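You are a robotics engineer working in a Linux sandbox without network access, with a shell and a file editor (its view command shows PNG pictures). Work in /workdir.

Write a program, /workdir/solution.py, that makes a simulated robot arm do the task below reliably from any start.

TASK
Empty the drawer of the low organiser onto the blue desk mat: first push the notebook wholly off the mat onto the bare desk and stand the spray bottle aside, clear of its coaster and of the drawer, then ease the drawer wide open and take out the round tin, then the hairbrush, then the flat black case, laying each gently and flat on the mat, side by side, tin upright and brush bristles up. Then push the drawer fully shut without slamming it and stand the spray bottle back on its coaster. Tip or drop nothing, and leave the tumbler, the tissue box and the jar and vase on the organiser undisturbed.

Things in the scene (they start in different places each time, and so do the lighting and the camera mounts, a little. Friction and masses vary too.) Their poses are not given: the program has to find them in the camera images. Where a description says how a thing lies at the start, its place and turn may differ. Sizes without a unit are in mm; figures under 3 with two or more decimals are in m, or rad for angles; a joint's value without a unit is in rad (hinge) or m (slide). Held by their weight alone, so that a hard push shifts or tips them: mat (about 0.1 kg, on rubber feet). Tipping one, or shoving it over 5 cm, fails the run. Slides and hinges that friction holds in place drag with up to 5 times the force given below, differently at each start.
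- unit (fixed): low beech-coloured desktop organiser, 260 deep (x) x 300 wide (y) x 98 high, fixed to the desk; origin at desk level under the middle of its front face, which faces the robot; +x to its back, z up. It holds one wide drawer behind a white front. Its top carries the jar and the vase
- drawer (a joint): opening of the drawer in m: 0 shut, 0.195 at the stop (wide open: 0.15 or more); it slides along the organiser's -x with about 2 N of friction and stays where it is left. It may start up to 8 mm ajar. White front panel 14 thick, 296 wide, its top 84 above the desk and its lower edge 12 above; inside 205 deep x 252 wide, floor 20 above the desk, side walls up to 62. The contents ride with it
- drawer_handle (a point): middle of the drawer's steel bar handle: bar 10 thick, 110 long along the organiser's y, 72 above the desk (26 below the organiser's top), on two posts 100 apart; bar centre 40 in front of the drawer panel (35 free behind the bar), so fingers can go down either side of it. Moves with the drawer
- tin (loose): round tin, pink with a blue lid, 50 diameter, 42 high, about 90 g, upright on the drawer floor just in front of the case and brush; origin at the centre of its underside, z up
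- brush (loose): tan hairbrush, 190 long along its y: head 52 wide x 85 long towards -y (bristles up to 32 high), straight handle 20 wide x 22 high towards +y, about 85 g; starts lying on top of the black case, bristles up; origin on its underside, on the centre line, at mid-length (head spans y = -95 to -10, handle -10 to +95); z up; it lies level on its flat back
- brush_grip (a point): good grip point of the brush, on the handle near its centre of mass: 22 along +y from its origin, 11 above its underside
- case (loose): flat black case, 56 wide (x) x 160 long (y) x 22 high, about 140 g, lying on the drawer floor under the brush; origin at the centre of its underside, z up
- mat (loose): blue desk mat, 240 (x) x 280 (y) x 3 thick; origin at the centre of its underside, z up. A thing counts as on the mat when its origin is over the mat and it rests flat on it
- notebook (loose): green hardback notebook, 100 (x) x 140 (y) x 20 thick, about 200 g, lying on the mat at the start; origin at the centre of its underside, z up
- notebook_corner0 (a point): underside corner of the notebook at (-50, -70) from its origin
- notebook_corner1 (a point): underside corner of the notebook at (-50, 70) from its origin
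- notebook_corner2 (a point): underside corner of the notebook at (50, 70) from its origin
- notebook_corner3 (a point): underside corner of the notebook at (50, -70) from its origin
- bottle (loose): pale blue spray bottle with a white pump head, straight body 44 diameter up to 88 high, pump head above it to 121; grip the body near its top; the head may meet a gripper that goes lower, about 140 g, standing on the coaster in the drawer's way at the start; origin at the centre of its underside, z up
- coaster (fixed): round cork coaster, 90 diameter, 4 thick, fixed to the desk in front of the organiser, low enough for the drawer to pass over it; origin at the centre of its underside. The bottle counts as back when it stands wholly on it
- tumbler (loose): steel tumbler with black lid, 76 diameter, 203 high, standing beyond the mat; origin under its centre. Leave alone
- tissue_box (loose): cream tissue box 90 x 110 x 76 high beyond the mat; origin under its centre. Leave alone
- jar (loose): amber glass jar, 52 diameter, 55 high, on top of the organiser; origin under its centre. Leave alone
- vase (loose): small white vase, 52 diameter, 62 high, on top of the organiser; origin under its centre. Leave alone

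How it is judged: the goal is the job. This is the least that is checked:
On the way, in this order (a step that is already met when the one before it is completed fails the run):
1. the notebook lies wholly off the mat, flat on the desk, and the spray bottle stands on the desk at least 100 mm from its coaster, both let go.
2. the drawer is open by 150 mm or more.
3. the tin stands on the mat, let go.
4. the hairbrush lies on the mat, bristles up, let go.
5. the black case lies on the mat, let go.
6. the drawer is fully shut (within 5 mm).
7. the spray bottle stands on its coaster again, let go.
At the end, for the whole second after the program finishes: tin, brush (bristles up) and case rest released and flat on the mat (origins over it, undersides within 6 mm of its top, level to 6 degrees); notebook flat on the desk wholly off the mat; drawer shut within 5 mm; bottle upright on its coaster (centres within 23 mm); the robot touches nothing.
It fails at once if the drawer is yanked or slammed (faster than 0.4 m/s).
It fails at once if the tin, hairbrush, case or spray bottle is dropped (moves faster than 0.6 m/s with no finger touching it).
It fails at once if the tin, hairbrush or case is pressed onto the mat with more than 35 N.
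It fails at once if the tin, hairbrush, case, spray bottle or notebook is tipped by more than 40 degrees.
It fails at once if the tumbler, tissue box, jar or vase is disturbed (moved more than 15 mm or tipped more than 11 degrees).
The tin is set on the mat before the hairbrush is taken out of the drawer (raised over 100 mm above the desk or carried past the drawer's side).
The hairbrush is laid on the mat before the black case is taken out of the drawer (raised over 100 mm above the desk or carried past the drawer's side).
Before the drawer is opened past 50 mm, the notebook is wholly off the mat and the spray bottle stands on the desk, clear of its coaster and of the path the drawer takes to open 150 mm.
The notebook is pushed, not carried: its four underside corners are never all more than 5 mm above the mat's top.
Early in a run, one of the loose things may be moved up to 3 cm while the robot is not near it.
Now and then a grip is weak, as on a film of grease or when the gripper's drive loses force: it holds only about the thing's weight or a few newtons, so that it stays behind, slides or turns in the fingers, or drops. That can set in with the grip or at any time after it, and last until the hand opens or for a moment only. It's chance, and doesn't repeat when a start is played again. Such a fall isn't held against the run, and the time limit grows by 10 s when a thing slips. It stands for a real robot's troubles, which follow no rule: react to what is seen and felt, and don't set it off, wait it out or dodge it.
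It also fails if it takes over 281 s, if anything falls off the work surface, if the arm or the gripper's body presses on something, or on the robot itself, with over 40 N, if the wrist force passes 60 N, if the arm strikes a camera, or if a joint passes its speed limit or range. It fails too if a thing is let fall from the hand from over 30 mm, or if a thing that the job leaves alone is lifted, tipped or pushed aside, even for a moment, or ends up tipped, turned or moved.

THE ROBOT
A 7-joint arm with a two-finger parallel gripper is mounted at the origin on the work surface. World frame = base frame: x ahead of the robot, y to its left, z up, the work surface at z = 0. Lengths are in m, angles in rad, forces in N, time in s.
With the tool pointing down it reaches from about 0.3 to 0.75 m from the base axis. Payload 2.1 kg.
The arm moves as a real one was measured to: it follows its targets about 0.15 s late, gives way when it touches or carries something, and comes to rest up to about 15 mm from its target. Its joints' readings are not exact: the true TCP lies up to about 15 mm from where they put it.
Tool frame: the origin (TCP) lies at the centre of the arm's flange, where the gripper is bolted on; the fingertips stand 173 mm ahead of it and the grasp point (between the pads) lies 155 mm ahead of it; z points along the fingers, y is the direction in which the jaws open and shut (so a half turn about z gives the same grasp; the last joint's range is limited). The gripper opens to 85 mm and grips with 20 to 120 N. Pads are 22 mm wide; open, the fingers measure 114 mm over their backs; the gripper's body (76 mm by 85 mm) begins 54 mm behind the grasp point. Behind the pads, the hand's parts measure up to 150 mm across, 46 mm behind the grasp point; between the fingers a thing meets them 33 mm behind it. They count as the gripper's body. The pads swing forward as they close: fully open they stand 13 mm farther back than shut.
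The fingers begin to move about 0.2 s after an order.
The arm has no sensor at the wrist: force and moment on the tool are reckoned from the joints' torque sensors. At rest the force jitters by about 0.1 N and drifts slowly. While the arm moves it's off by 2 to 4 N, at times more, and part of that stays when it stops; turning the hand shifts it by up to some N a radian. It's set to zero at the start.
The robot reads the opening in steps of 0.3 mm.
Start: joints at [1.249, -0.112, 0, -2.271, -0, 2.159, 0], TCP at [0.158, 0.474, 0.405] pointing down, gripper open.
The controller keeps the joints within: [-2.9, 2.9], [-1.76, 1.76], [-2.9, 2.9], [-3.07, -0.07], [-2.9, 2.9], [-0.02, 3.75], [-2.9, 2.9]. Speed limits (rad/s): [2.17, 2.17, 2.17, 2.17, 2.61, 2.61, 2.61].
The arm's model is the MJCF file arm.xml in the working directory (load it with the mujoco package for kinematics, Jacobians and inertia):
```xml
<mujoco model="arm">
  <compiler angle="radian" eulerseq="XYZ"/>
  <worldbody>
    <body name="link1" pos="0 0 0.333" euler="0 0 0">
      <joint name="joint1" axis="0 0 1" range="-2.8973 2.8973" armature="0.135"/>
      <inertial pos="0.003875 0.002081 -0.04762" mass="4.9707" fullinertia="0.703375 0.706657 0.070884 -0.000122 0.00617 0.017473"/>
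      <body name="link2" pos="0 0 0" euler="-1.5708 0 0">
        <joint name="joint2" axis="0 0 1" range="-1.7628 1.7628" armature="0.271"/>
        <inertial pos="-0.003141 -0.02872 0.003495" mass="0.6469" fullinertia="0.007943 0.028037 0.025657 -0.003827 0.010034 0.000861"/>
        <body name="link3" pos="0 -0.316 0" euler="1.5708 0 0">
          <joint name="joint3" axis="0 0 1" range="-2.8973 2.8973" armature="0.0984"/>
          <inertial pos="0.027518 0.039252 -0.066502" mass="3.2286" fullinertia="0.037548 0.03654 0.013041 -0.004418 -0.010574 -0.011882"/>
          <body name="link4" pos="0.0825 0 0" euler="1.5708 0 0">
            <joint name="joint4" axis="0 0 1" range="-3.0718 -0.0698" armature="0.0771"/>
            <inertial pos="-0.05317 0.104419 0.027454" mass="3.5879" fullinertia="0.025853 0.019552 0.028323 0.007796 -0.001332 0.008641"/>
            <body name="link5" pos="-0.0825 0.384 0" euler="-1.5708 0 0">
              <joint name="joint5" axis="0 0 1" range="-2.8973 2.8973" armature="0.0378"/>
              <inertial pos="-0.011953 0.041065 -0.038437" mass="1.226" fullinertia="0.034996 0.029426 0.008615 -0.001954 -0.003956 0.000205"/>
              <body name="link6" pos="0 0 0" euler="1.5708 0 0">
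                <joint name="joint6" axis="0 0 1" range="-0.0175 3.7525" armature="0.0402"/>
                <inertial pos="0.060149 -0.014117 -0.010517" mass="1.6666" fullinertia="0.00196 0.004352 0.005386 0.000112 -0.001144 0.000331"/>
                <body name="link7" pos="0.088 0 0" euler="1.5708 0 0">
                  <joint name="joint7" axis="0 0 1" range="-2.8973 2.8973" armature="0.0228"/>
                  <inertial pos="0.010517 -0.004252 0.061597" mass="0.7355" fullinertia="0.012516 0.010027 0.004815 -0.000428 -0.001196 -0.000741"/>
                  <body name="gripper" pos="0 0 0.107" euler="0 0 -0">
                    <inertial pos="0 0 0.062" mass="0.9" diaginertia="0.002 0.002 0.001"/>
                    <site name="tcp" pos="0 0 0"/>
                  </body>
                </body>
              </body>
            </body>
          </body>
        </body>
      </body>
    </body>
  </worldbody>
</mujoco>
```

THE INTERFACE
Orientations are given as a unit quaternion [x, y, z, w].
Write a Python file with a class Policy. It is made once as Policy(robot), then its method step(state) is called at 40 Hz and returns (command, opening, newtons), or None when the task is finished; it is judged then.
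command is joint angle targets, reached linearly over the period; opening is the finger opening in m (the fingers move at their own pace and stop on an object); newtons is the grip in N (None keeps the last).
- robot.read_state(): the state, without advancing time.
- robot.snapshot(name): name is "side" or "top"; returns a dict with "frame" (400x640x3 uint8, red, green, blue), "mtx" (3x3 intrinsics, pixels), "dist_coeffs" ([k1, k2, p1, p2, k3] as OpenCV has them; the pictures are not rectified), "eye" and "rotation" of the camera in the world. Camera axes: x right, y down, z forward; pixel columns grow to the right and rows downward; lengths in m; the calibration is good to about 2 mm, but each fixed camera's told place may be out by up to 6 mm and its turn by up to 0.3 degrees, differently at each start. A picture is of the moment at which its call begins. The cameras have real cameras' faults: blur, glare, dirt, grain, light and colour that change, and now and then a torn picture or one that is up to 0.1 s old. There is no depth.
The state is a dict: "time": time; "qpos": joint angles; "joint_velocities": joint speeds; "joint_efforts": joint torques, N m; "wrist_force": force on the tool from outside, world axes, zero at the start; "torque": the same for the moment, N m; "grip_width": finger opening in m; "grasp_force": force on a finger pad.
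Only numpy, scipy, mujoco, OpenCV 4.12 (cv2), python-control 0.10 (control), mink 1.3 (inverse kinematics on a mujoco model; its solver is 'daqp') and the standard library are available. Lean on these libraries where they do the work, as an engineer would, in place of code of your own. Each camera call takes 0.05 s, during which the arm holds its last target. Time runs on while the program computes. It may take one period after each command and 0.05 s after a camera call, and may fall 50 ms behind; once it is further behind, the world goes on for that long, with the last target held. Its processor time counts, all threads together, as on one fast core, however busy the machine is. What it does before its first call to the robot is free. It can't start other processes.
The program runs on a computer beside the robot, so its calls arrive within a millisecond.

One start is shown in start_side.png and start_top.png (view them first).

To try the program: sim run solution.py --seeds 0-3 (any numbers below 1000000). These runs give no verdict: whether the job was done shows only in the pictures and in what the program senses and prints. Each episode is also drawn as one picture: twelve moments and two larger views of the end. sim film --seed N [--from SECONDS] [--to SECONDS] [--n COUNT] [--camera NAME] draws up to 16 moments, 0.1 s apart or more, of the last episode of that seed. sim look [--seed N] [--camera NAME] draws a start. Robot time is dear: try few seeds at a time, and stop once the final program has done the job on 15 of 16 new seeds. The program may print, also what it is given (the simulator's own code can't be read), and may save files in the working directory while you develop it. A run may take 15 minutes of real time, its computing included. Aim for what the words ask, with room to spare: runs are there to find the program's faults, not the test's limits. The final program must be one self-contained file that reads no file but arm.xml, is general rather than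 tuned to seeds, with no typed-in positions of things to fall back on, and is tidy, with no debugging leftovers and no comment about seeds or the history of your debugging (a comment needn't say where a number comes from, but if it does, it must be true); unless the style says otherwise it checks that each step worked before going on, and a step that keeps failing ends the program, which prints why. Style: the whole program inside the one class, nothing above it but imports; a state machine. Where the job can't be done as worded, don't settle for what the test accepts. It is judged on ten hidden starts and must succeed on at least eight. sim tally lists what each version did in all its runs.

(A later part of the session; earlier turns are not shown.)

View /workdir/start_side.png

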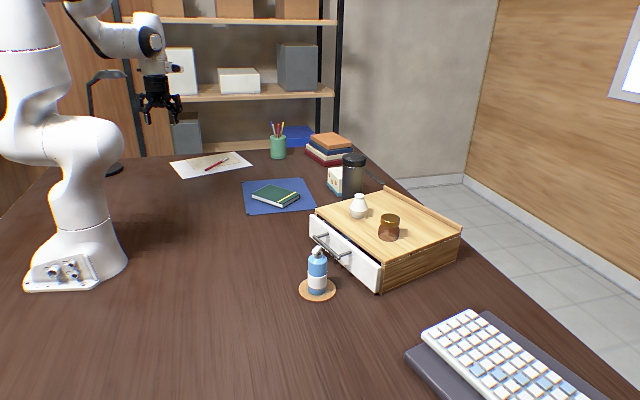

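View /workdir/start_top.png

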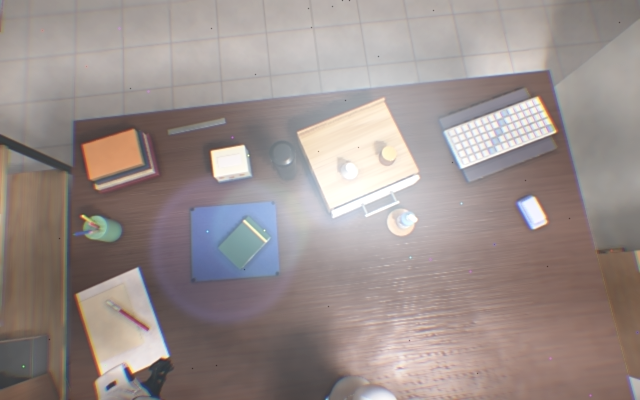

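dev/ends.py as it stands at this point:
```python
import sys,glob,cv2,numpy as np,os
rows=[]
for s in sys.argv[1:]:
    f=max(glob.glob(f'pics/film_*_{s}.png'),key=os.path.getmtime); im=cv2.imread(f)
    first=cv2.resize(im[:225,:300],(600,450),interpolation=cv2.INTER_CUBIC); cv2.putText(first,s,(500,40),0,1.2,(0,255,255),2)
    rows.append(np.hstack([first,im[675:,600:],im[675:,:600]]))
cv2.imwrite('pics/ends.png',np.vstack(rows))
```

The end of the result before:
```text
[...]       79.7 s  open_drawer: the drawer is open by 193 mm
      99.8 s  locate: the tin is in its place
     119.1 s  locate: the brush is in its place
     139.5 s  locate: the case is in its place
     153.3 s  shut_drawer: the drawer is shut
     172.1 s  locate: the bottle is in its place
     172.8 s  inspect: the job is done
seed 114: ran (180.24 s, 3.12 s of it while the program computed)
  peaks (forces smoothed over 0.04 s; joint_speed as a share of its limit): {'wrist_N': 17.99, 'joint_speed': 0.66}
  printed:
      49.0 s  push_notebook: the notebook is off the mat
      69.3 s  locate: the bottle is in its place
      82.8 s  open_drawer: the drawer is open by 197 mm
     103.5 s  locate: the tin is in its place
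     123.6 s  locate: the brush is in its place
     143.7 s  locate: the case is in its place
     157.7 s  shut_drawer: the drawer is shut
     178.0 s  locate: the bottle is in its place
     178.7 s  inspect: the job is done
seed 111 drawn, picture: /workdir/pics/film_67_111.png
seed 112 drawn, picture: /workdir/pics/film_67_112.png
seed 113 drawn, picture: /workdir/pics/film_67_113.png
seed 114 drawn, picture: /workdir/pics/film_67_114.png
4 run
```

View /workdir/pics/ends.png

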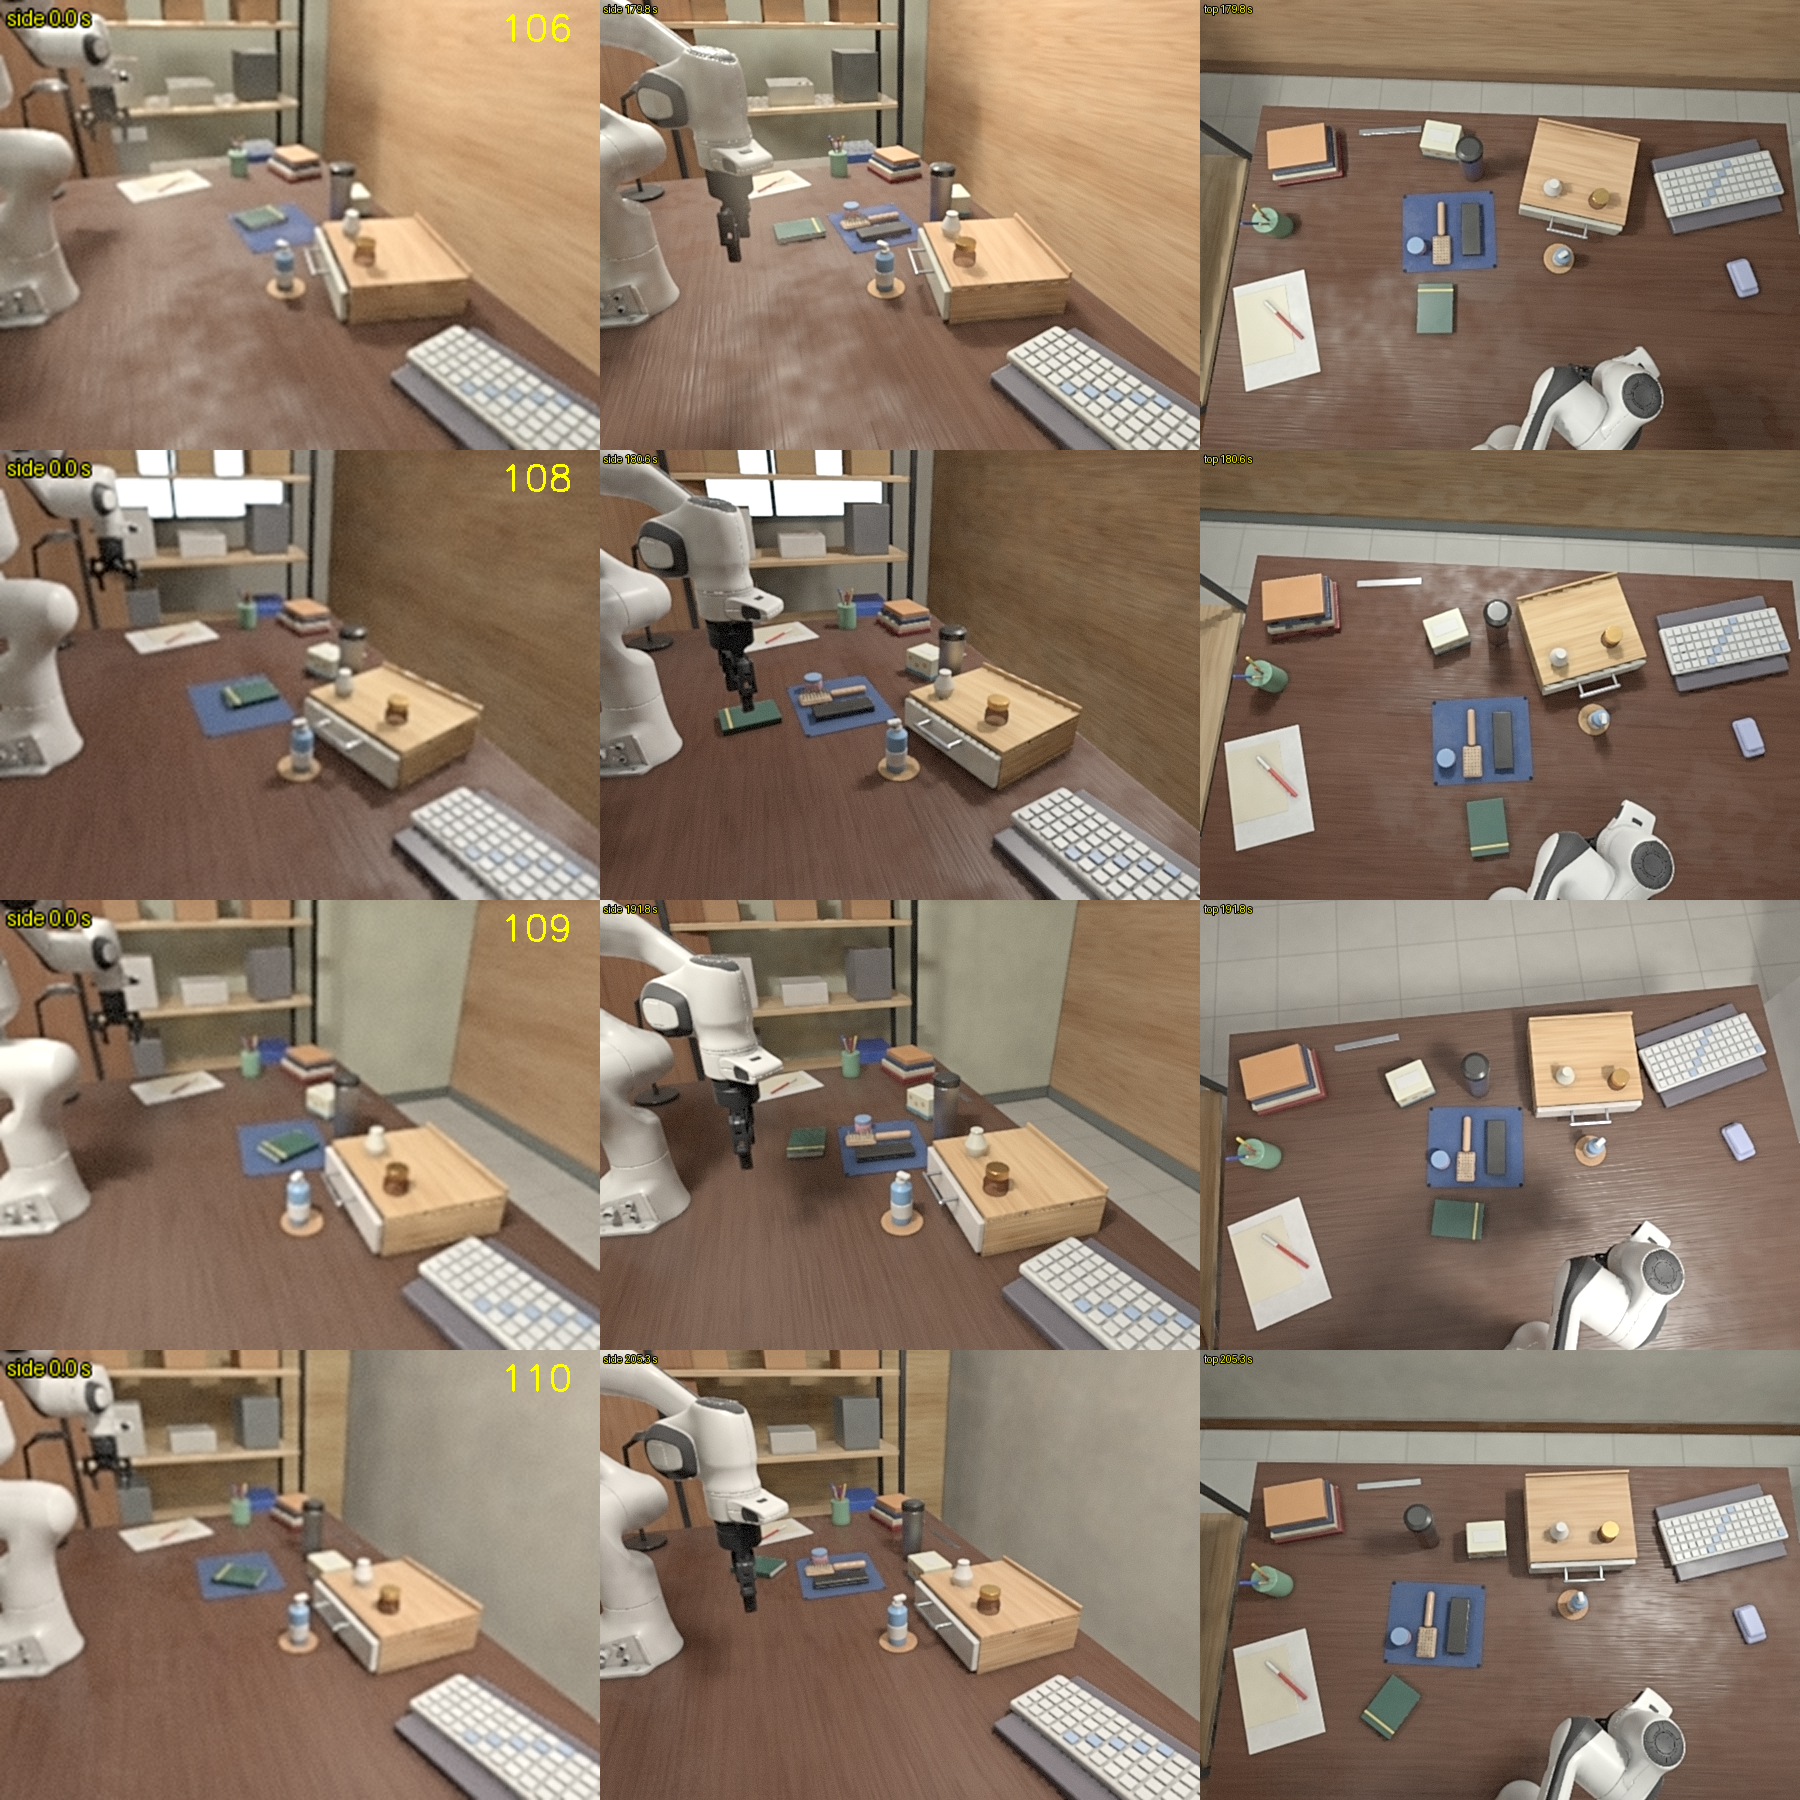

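```bash
cd /workdir && python3 dev/ends.py 111 112 113 114; sim run solution.py --seeds 115-118
```

View /workdir/pics/ends.png

```text
seed 115: ran (185.66 s, 2.93 s of it while the program computed)
  peaks (forces smoothed over 0.04 s; joint_speed as a share of its limit): {'wrist_N': 17.73, 'joint_speed': 0.67}
  printed:
      49.4 s  push_notebook: the notebook is off the mat
      70.6 s  locate: the bottle is in its place
      84.6 s  open_drawer: the drawer is open by 196 mm
     106.2 s  locate: the tin is in its place
     127.4 s  locate: the brush is in its place
     148.7 s  locate: the case is in its place
     162.6 s  shut_drawer: the drawer is shut
     183.4 s  locate: the bottle is in its place
     184.1 s  inspect: the job is done
seed 116: ran (192.5 s, 3.23 s of it while the program computed)
  peaks (forces smoothed over 0.04 s; joint_speed as a share of its limit): {'wrist_N': 18.24, 'joint_speed': 0.67}
  printed:
      49.8 s  push_notebook: the notebook is off the mat
      70.2 s  locate: the bottle is in its place
      83.7 s  open_drawer: the drawer is open by 194 mm
     104.4 s  locate: the tin is in its place
     111.1 s  carry: stopped: the grip on the brush weakened, or it met something
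     135.3 s  locate: the brush is in its place
     156.2 s  locate: the case is in its place
     170.6 s  shut_drawer: the drawer is shut
     190.2 s  locate: the bottle is in its place
     190.9 s  inspect: the job is done
seed 117: ran (178.89 s, 2.79 s of it while the program computed)
  peaks (forces smoothed over 0.04 s; joint_speed as a share of its limit): {'wrist_N': 18.39, 'joint_speed': 0.66}
  printed:
      47.4 s  push_notebook: the notebook is off the mat
      66.8 s  locate: the bottle is in its place
      80.4 s  open_drawer: the drawer is open by 193 mm
     101.6 s  locate: the tin is in its place
     121.6 s  locate: the brush is in its place
     142.3 s  locate: the case is in its place
     156.6 s  shut_drawer: the drawer is shut
     176.6 s  locate: the bottle is in its place
     177.3 s  inspect: the job is done
seed 118: ran (203.03 s, 3.13 s of it while the program computed)
  peaks (forces smoothed over 0.04 s; joint_speed as a share of its limit): {'wrist_N': 19.21, 'joint_speed': 0.66}
  printed:
      47.7 s  push_notebook: the notebook is off the mat
      67.7 s  locate: the bottle is in its place
      81.1 s  open_drawer: the drawer is open by 195 mm
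     100.7 s  locate: the tin is in its place
     120.3 s  locate: the brush is in its place
     127.2 s  carry: stopped: the grip on the case weakened, or it met something
     152.1 s  locate: the case is in its place
     166.4 s  shut_drawer: the drawer is shut
     174.0 s  carry: stopped: the grip on the bottle weakened, or it met something
     200.0 s  locate: the bottle is in its place
     201.4 s  inspect: the job is done
seed 115 drawn, picture: /workdir/pics/film_71_115.png
seed 116 drawn, picture: /workdir/pics/film_71_116.png
seed 117 drawn, picture: /workdir/pics/film_71_117.png
seed 118 drawn, picture: /workdir/pics/film_71_118.png
4 run
```

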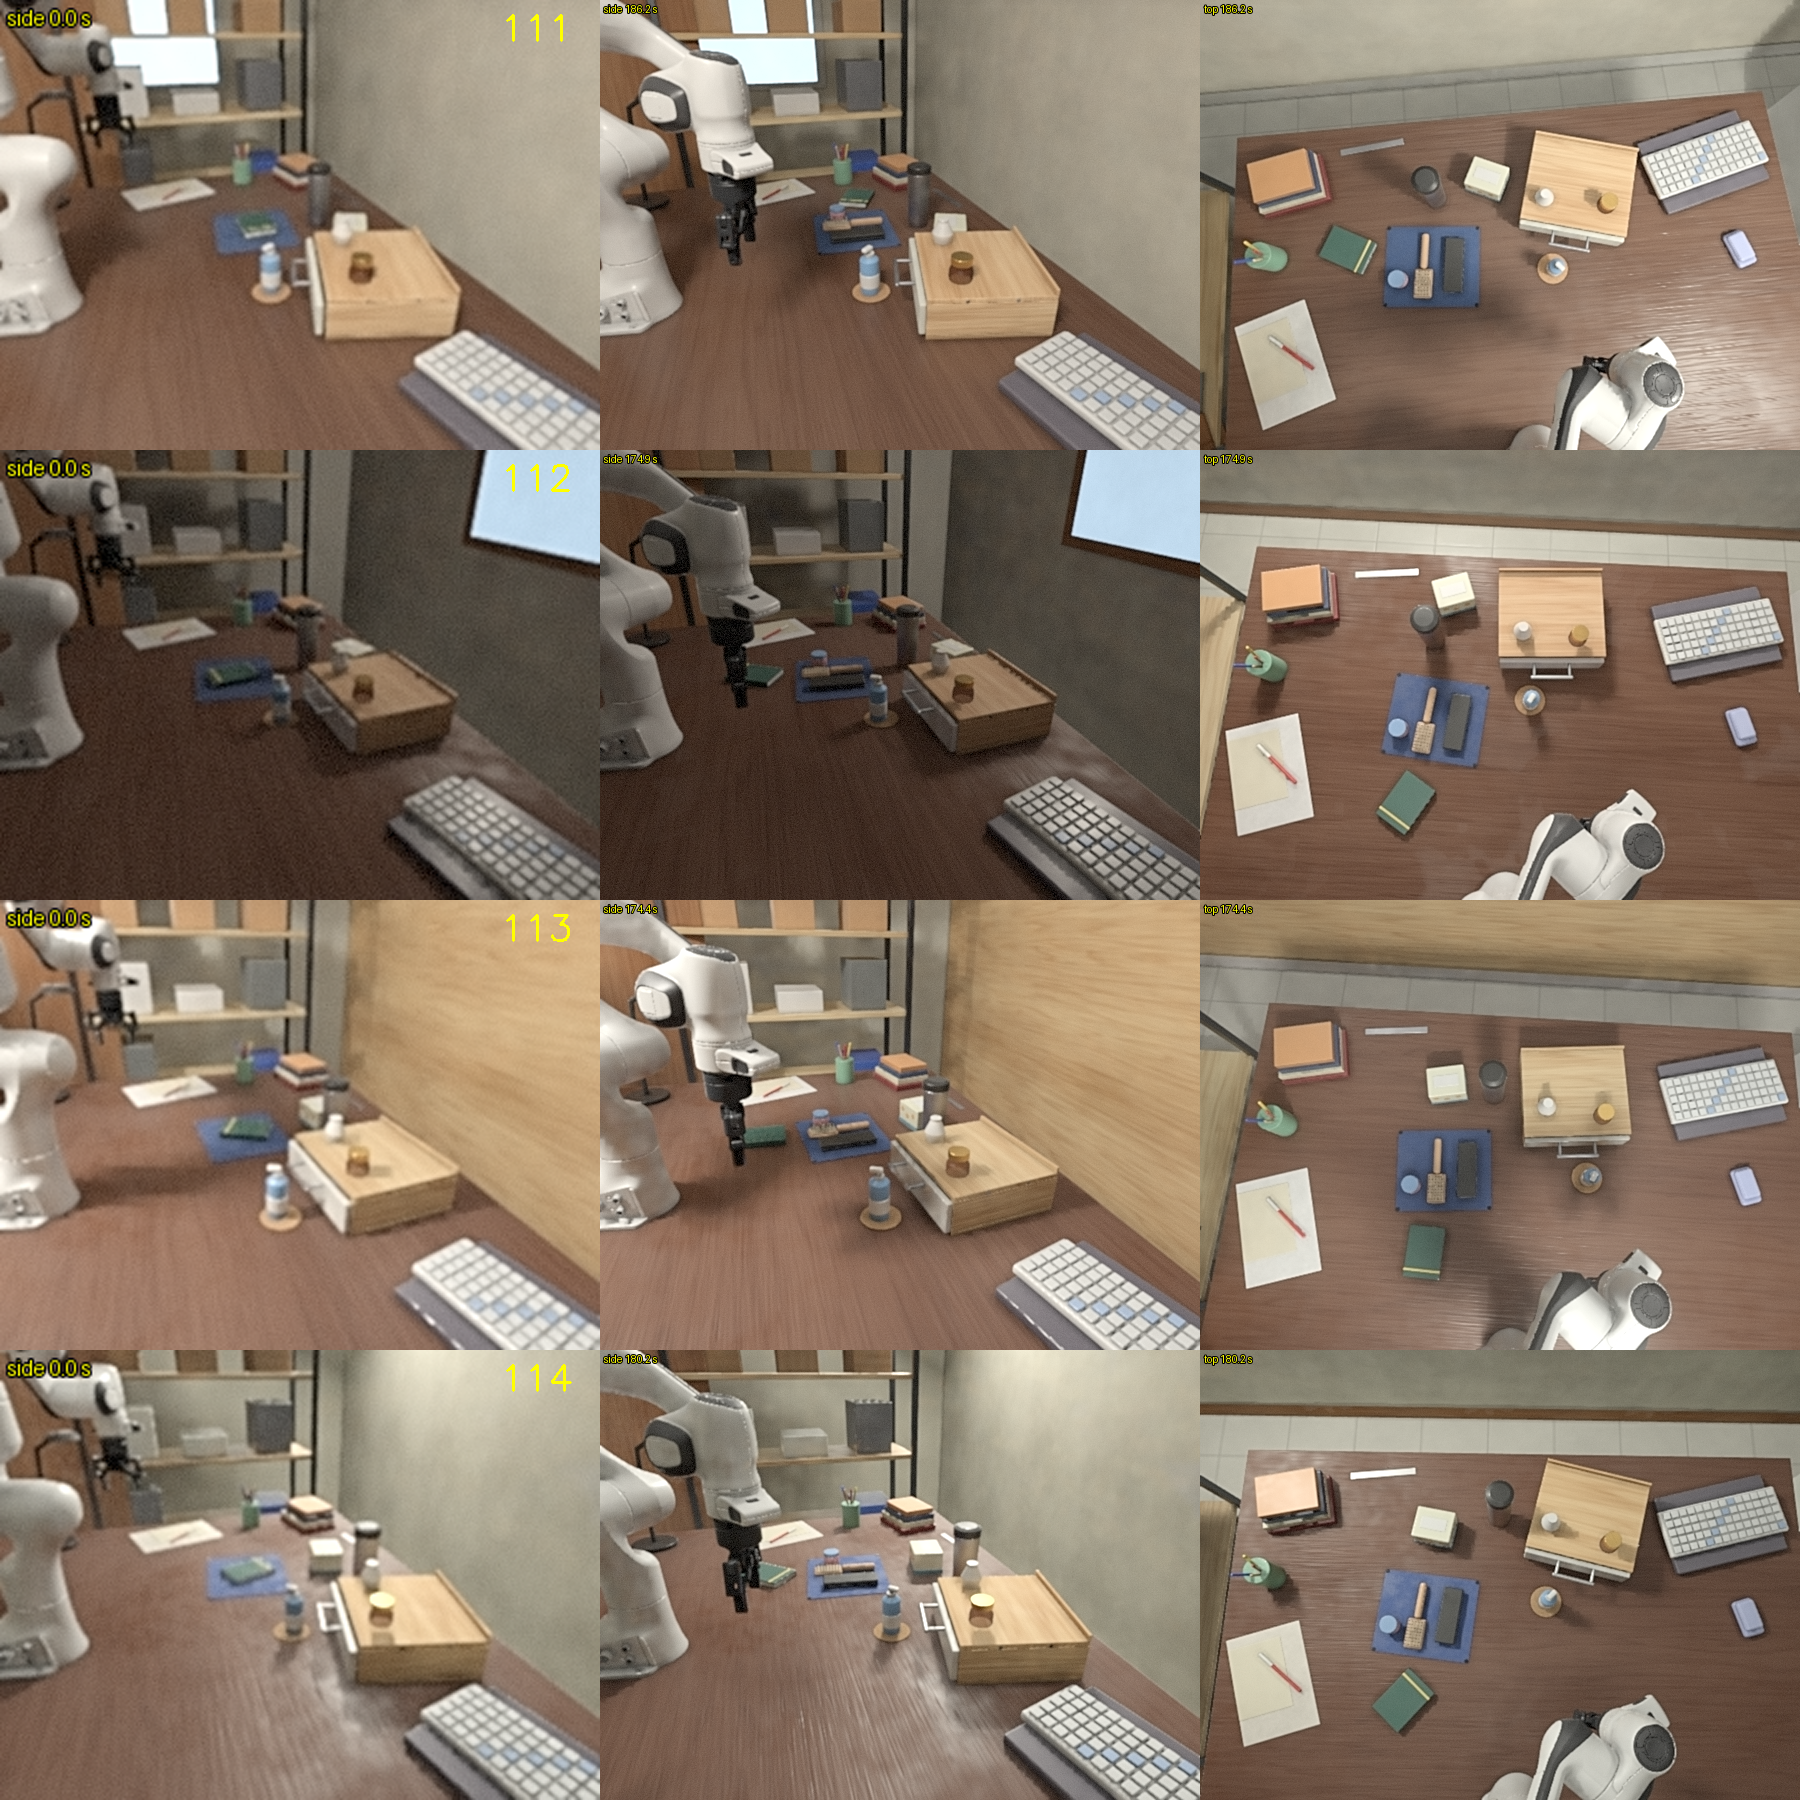

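```bash
cd /workdir && python3 dev/ends.py 115 116 117 118; sim run solution.py --seeds 119-123
```

View /workdir/pics/ends.png

```text
seed 119: ran (179.62 s, 3.02 s of it while the program computed)
  peaks (forces smoothed over 0.04 s; joint_speed as a share of its limit): {'wrist_N': 18.01, 'joint_speed': 0.67}
  printed:
      48.4 s  push_notebook: the notebook is off the mat
      67.9 s  locate: the bottle is in its place
      81.6 s  open_drawer: the drawer is open by 194 mm
     102.2 s  locate: the tin is in its place
     122.6 s  locate: the brush is in its place
     143.2 s  locate: the case is in its place
     157.9 s  shut_drawer: the drawer is shut
     177.4 s  locate: the bottle is in its place
     178.1 s  inspect: the job is done
seed 120: ran (183.2 s, 3.1 s of it while the program computed)
  peaks (forces smoothed over 0.04 s; joint_speed as a share of its limit): {'wrist_N': 21.2, 'joint_speed': 0.69}
  printed:
      47.1 s  push_notebook: the notebook is off the mat
      66.7 s  locate: the bottle is in its place
      81.0 s  open_drawer: the drawer is open by 193 mm
     103.0 s  locate: the tin is in its place
     124.2 s  locate: the brush is in its place
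     146.2 s  locate: the case is in its place
     160.9 s  shut_drawer: the drawer is shut
     180.9 s  locate: the bottle is in its place
     181.7 s  inspect: the job is done
seed 121: ran (171.43 s, 3.01 s of it while the program computed)
  peaks (forces smoothed over 0.04 s; joint_speed as a share of its limit): {'wrist_N': 19.92, 'joint_speed': 0.66}
  printed:
      46.6 s  push_notebook: the notebook is off the mat
      65.8 s  locate: the bottle is in its place
      78.6 s  open_drawer: the drawer is open by 193 mm
      98.6 s  locate: the tin is in its place
     118.0 s  locate: the brush is in its place
     136.9 s  locate: the case is in its place
     150.3 s  shut_drawer: the drawer is shut
     169.2 s  locate: the bottle is in its place
     169.9 s  inspect: the job is done
seed 122: ran (175.71 s, 2.86 s of it while the program computed)
  peaks (forces smoothed over 0.04 s; joint_speed as a share of its limit): {'wrist_N': 21.55, 'joint_speed': 0.67}
  printed:
      46.3 s  push_notebook: the notebook is off the mat
      65.6 s  locate: the bottle is in its place
      79.5 s  open_drawer: the drawer is open by 193 mm
      98.8 s  locate: the tin is in its place
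     119.0 s  locate: the brush is in its place
     139.7 s  locate: the case is in its place
     154.1 s  shut_drawer: the drawer is shut
     173.4 s  locate: the bottle is in its place
     174.2 s  inspect: the job is done
seed 123: ran (138.08 s, 4.28 s of it while the program computed)
  peaks (forces smoothed over 0.04 s; joint_speed as a share of its limit): {'wrist_N': 16.08, 'joint_speed': 0.68}
  printed:
      47.7 s  push_notebook: the notebook is off the mat
      69.1 s  locate: the bottle is in its place
      83.5 s  open_drawer: the drawer is open by 197 mm
     103.9 s  locate: the tin is in its place
     124.4 s  locate: the brush is in its place
     125.3 s  locate: can't see the case standing or lying as it should; trying again
     127.7 s  locate: can't see the case standing or lying as it should; trying again
     131.3 s  locate: can't see the case standing or lying as it should; trying again
     133.9 s  locate: can't see the case standing or lying as it should; trying again
     136.4 s  locate: giving up: can't see the case standing or lying as it should
seed 119 drawn, picture: /workdir/pics/film_76_119.png
seed 120 drawn, picture: /workdir/pics/film_76_120.png
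seed 121 drawn, picture: /workdir/pics/film_76_121.png
seed 122 drawn, picture: /workdir/pics/film_76_122.png
seed 123 drawn, picture: /workdir/pics/film_76_123.png
5 run
```

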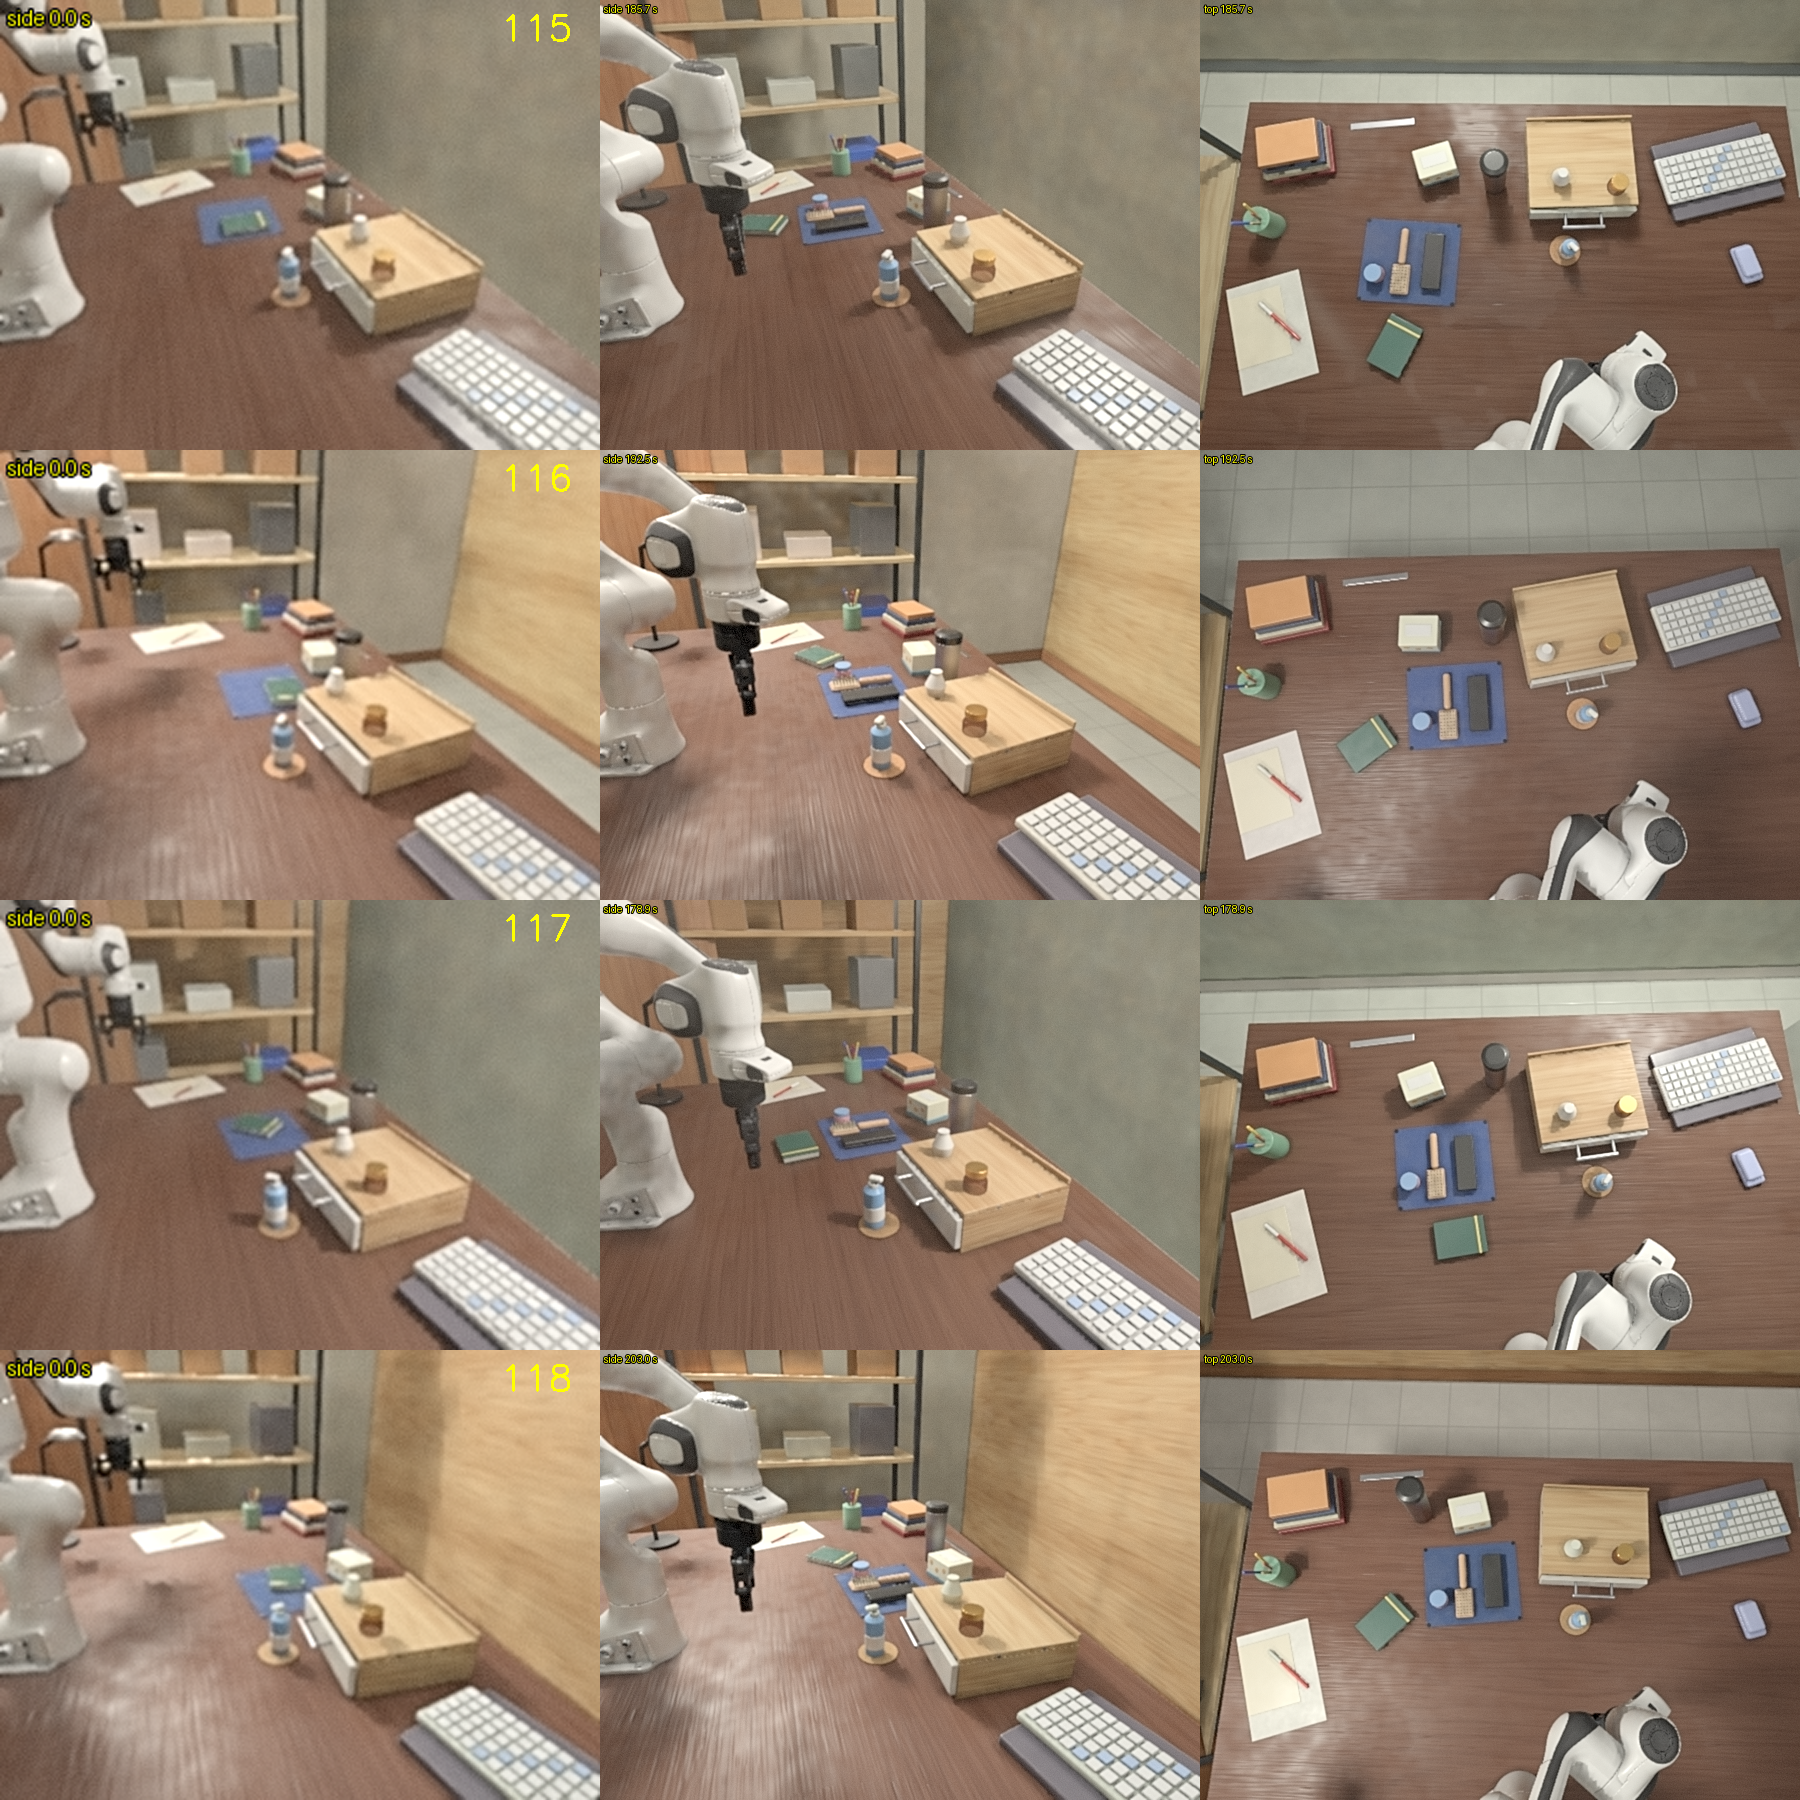

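```bash
cd /workdir && python3 dev/ends.py 119 120 121 122; sim tally
```

View /workdir/pics/ends.png

View /workdir/pics/film_76_123.png

```text
version 1, dev/cap.py: 24 runs, on seeds 0-23; peak wrist force 0 N, highest fall 0 mm, largest shift of a thing to be left alone 0 mm
version 2, dev/arm1.py: 2 runs, on seeds 0-1; peak wrist force 18 N, highest fall 0 mm, largest shift of a thing to be left alone 0 mm
version 3, dev/run.py: 2 runs, on seeds 0-1; peak wrist force 18 N, highest fall 0 mm, largest shift of a thing to be left alone 0 mm
version 4, dev/run.py: 4 runs, on seeds 0-3; peak wrist force 48 N, highest fall 0 mm, largest shift of a thing to be left alone 0 mm
version 5, dev/run.py: 5 runs, on seeds 3-6,11; peak wrist force 21 N, highest fall 2 mm, largest shift of a thing to be left alone 0 mm
version 6, dev/run.py: 8 runs, on seeds 5-12; peak wrist force 20 N, highest fall 0 mm, largest shift of a thing to be left alone 0 mm
version 7, dev/run_inj.py: 4 runs, on seeds 11-14; peak wrist force 20 N, highest fall 74 mm, largest shift of a thing to be left alone 0 mm
version 8, dev/run_inj.py: 1 runs, on seeds 14; peak wrist force 22 N, highest fall 74 mm, largest shift of a thing to be left alone 0 mm
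version 9, solution.py: 8 runs, on seeds 100-107; peak wrist force 23 N, highest fall 0 mm, largest shift of a thing to be left alone 0 mm
version 10, dev/run.py: 1 runs, on seeds 106; peak wrist force 20 N, highest fall 0 mm, largest shift of a thing to be left alone 0 mm
version 11, solution.py as it stands: 17 runs, on seeds 106,108-123; peak wrist force 23 N, highest fall 1 mm, largest shift of a thing to be left alone 0 mm
```

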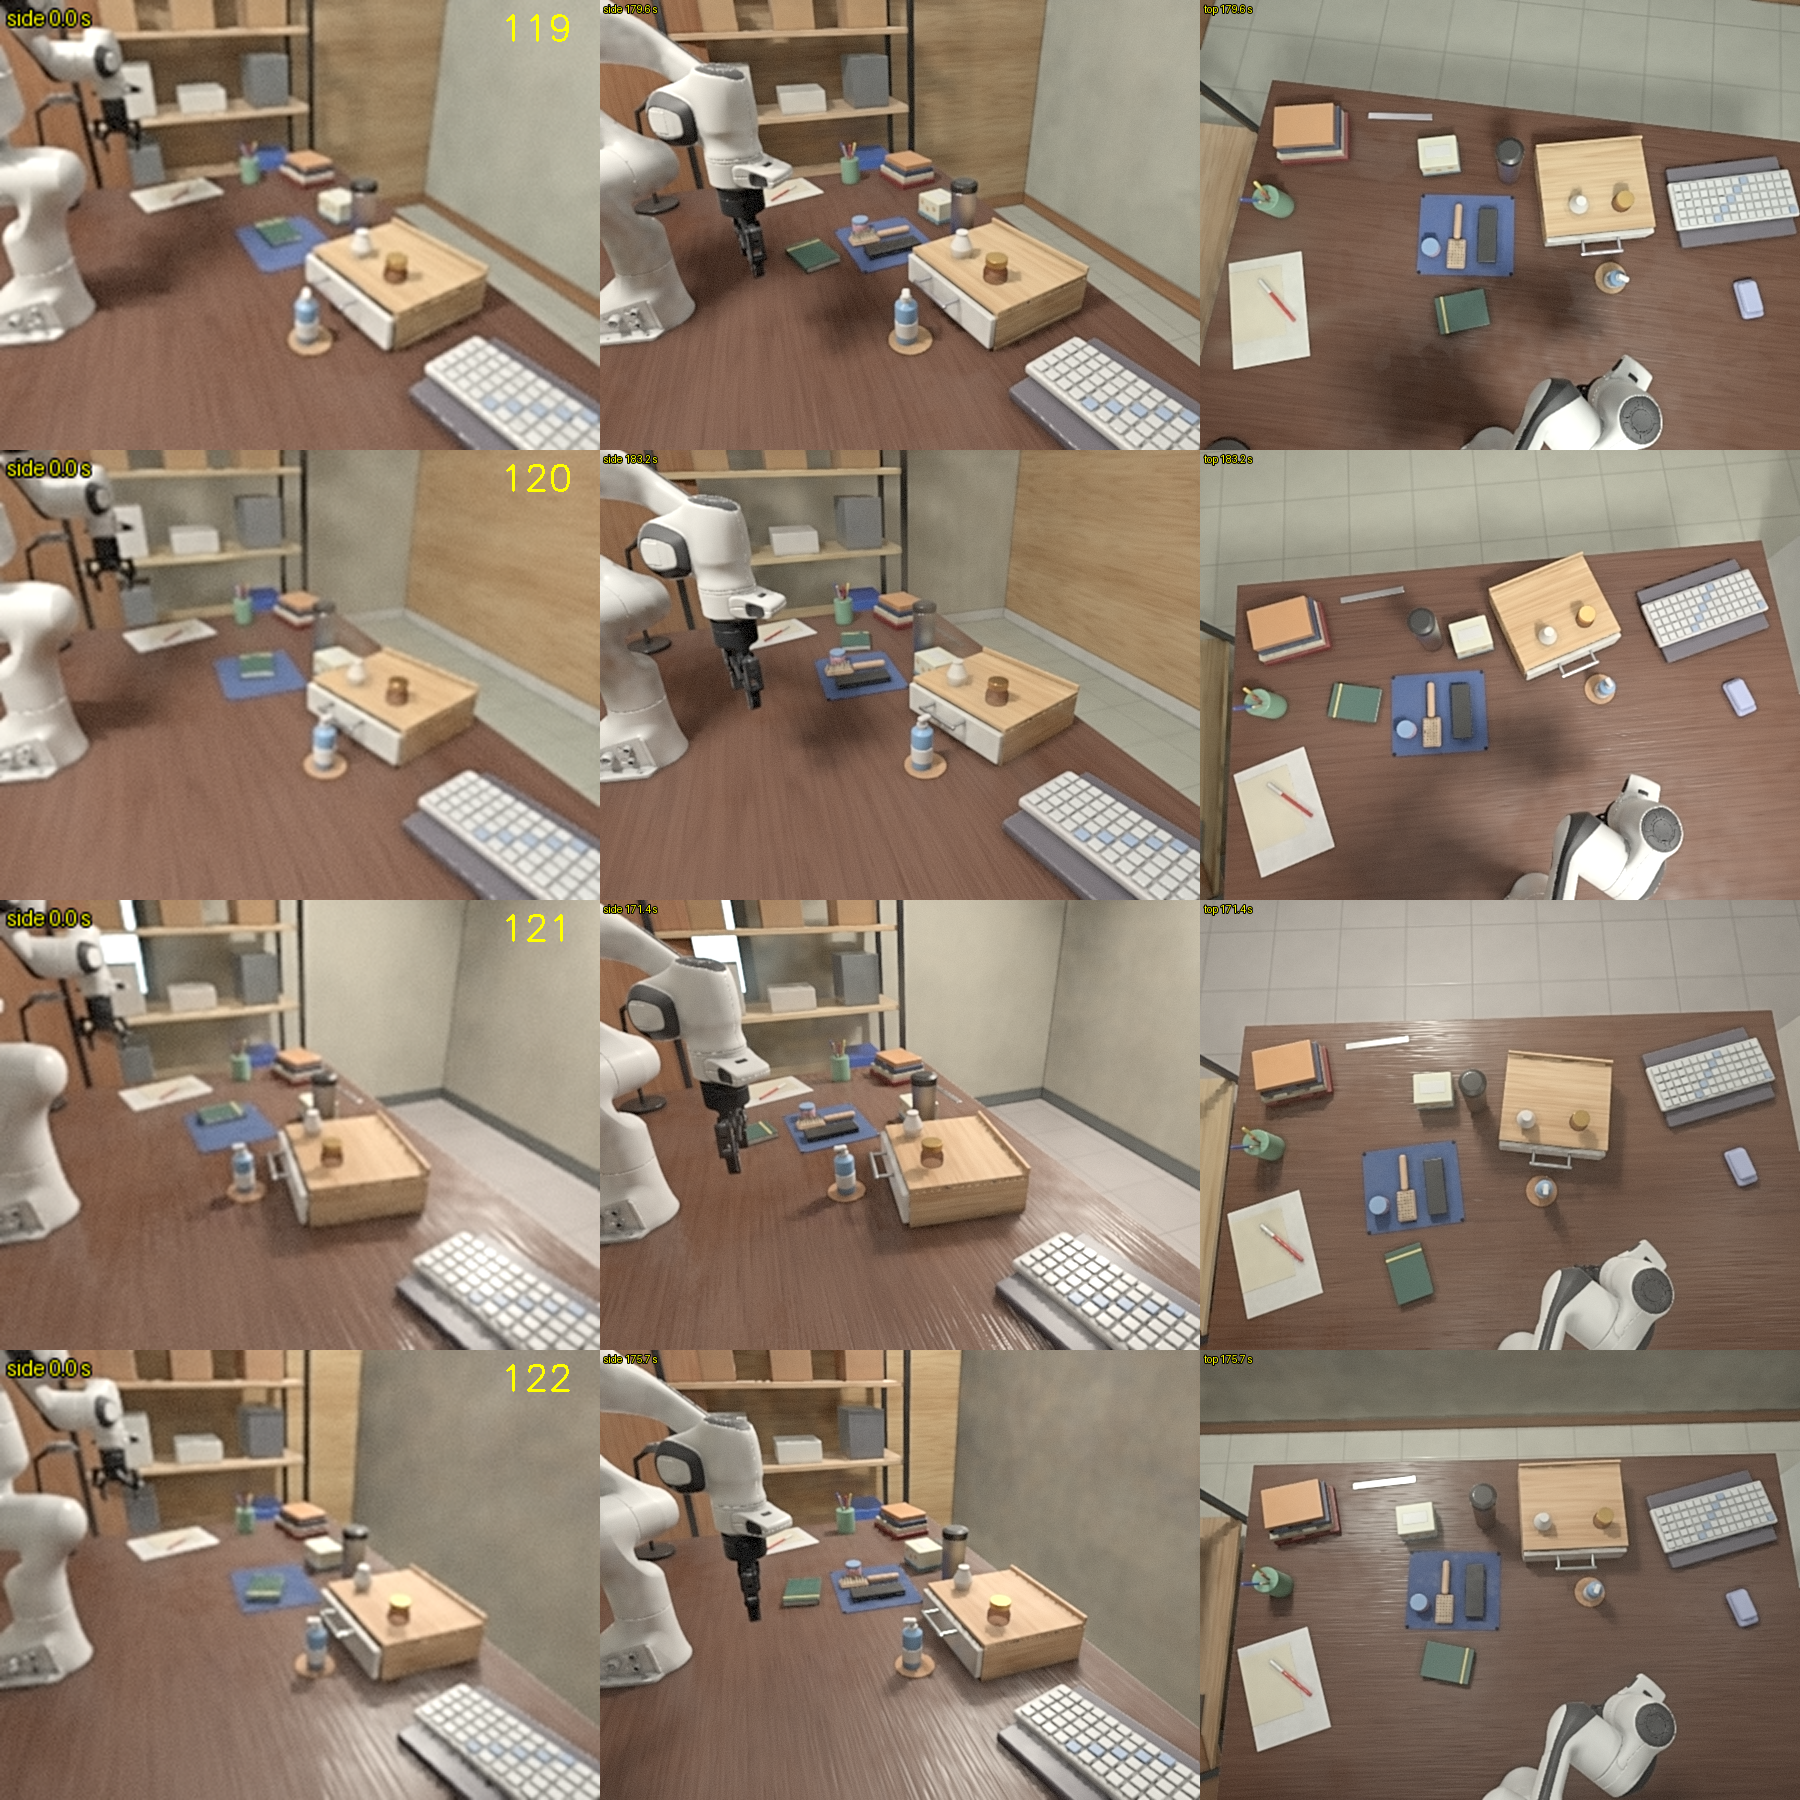

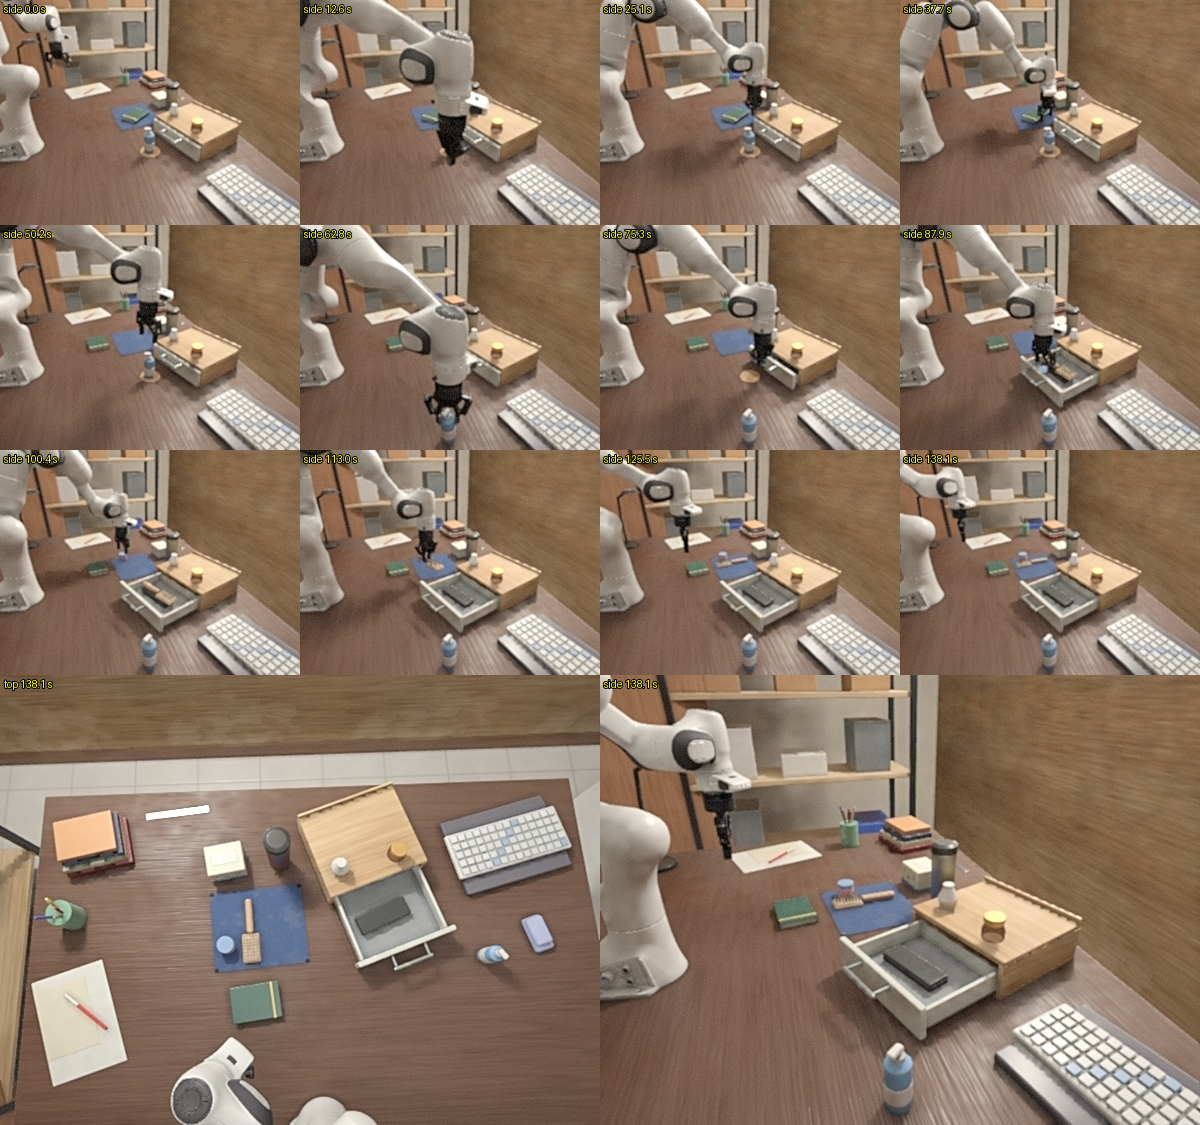

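```bash
cd /workdir && grep -n -i -E "seed|debug|todo|open\(|pickle|print\(" solution.py; grep -n -E "^[a-z]" solution.py; sim tally | tail -1
```

```text
132:        print(f"{self.sensed['time']:6.1f} s  {self.state}: {text}")
1:import collections
3:import cv2
4:import mink
5:import mujoco
6:import numpy as np
7:from scipy.spatial.transform import Rotation
10:class Policy:
version 11, solution.py as it stands: 17 runs, on seeds 106,108-123; peak wrist force 23 N, highest fall 1 mm, largest shift of a thing to be left alone 0 mm
```

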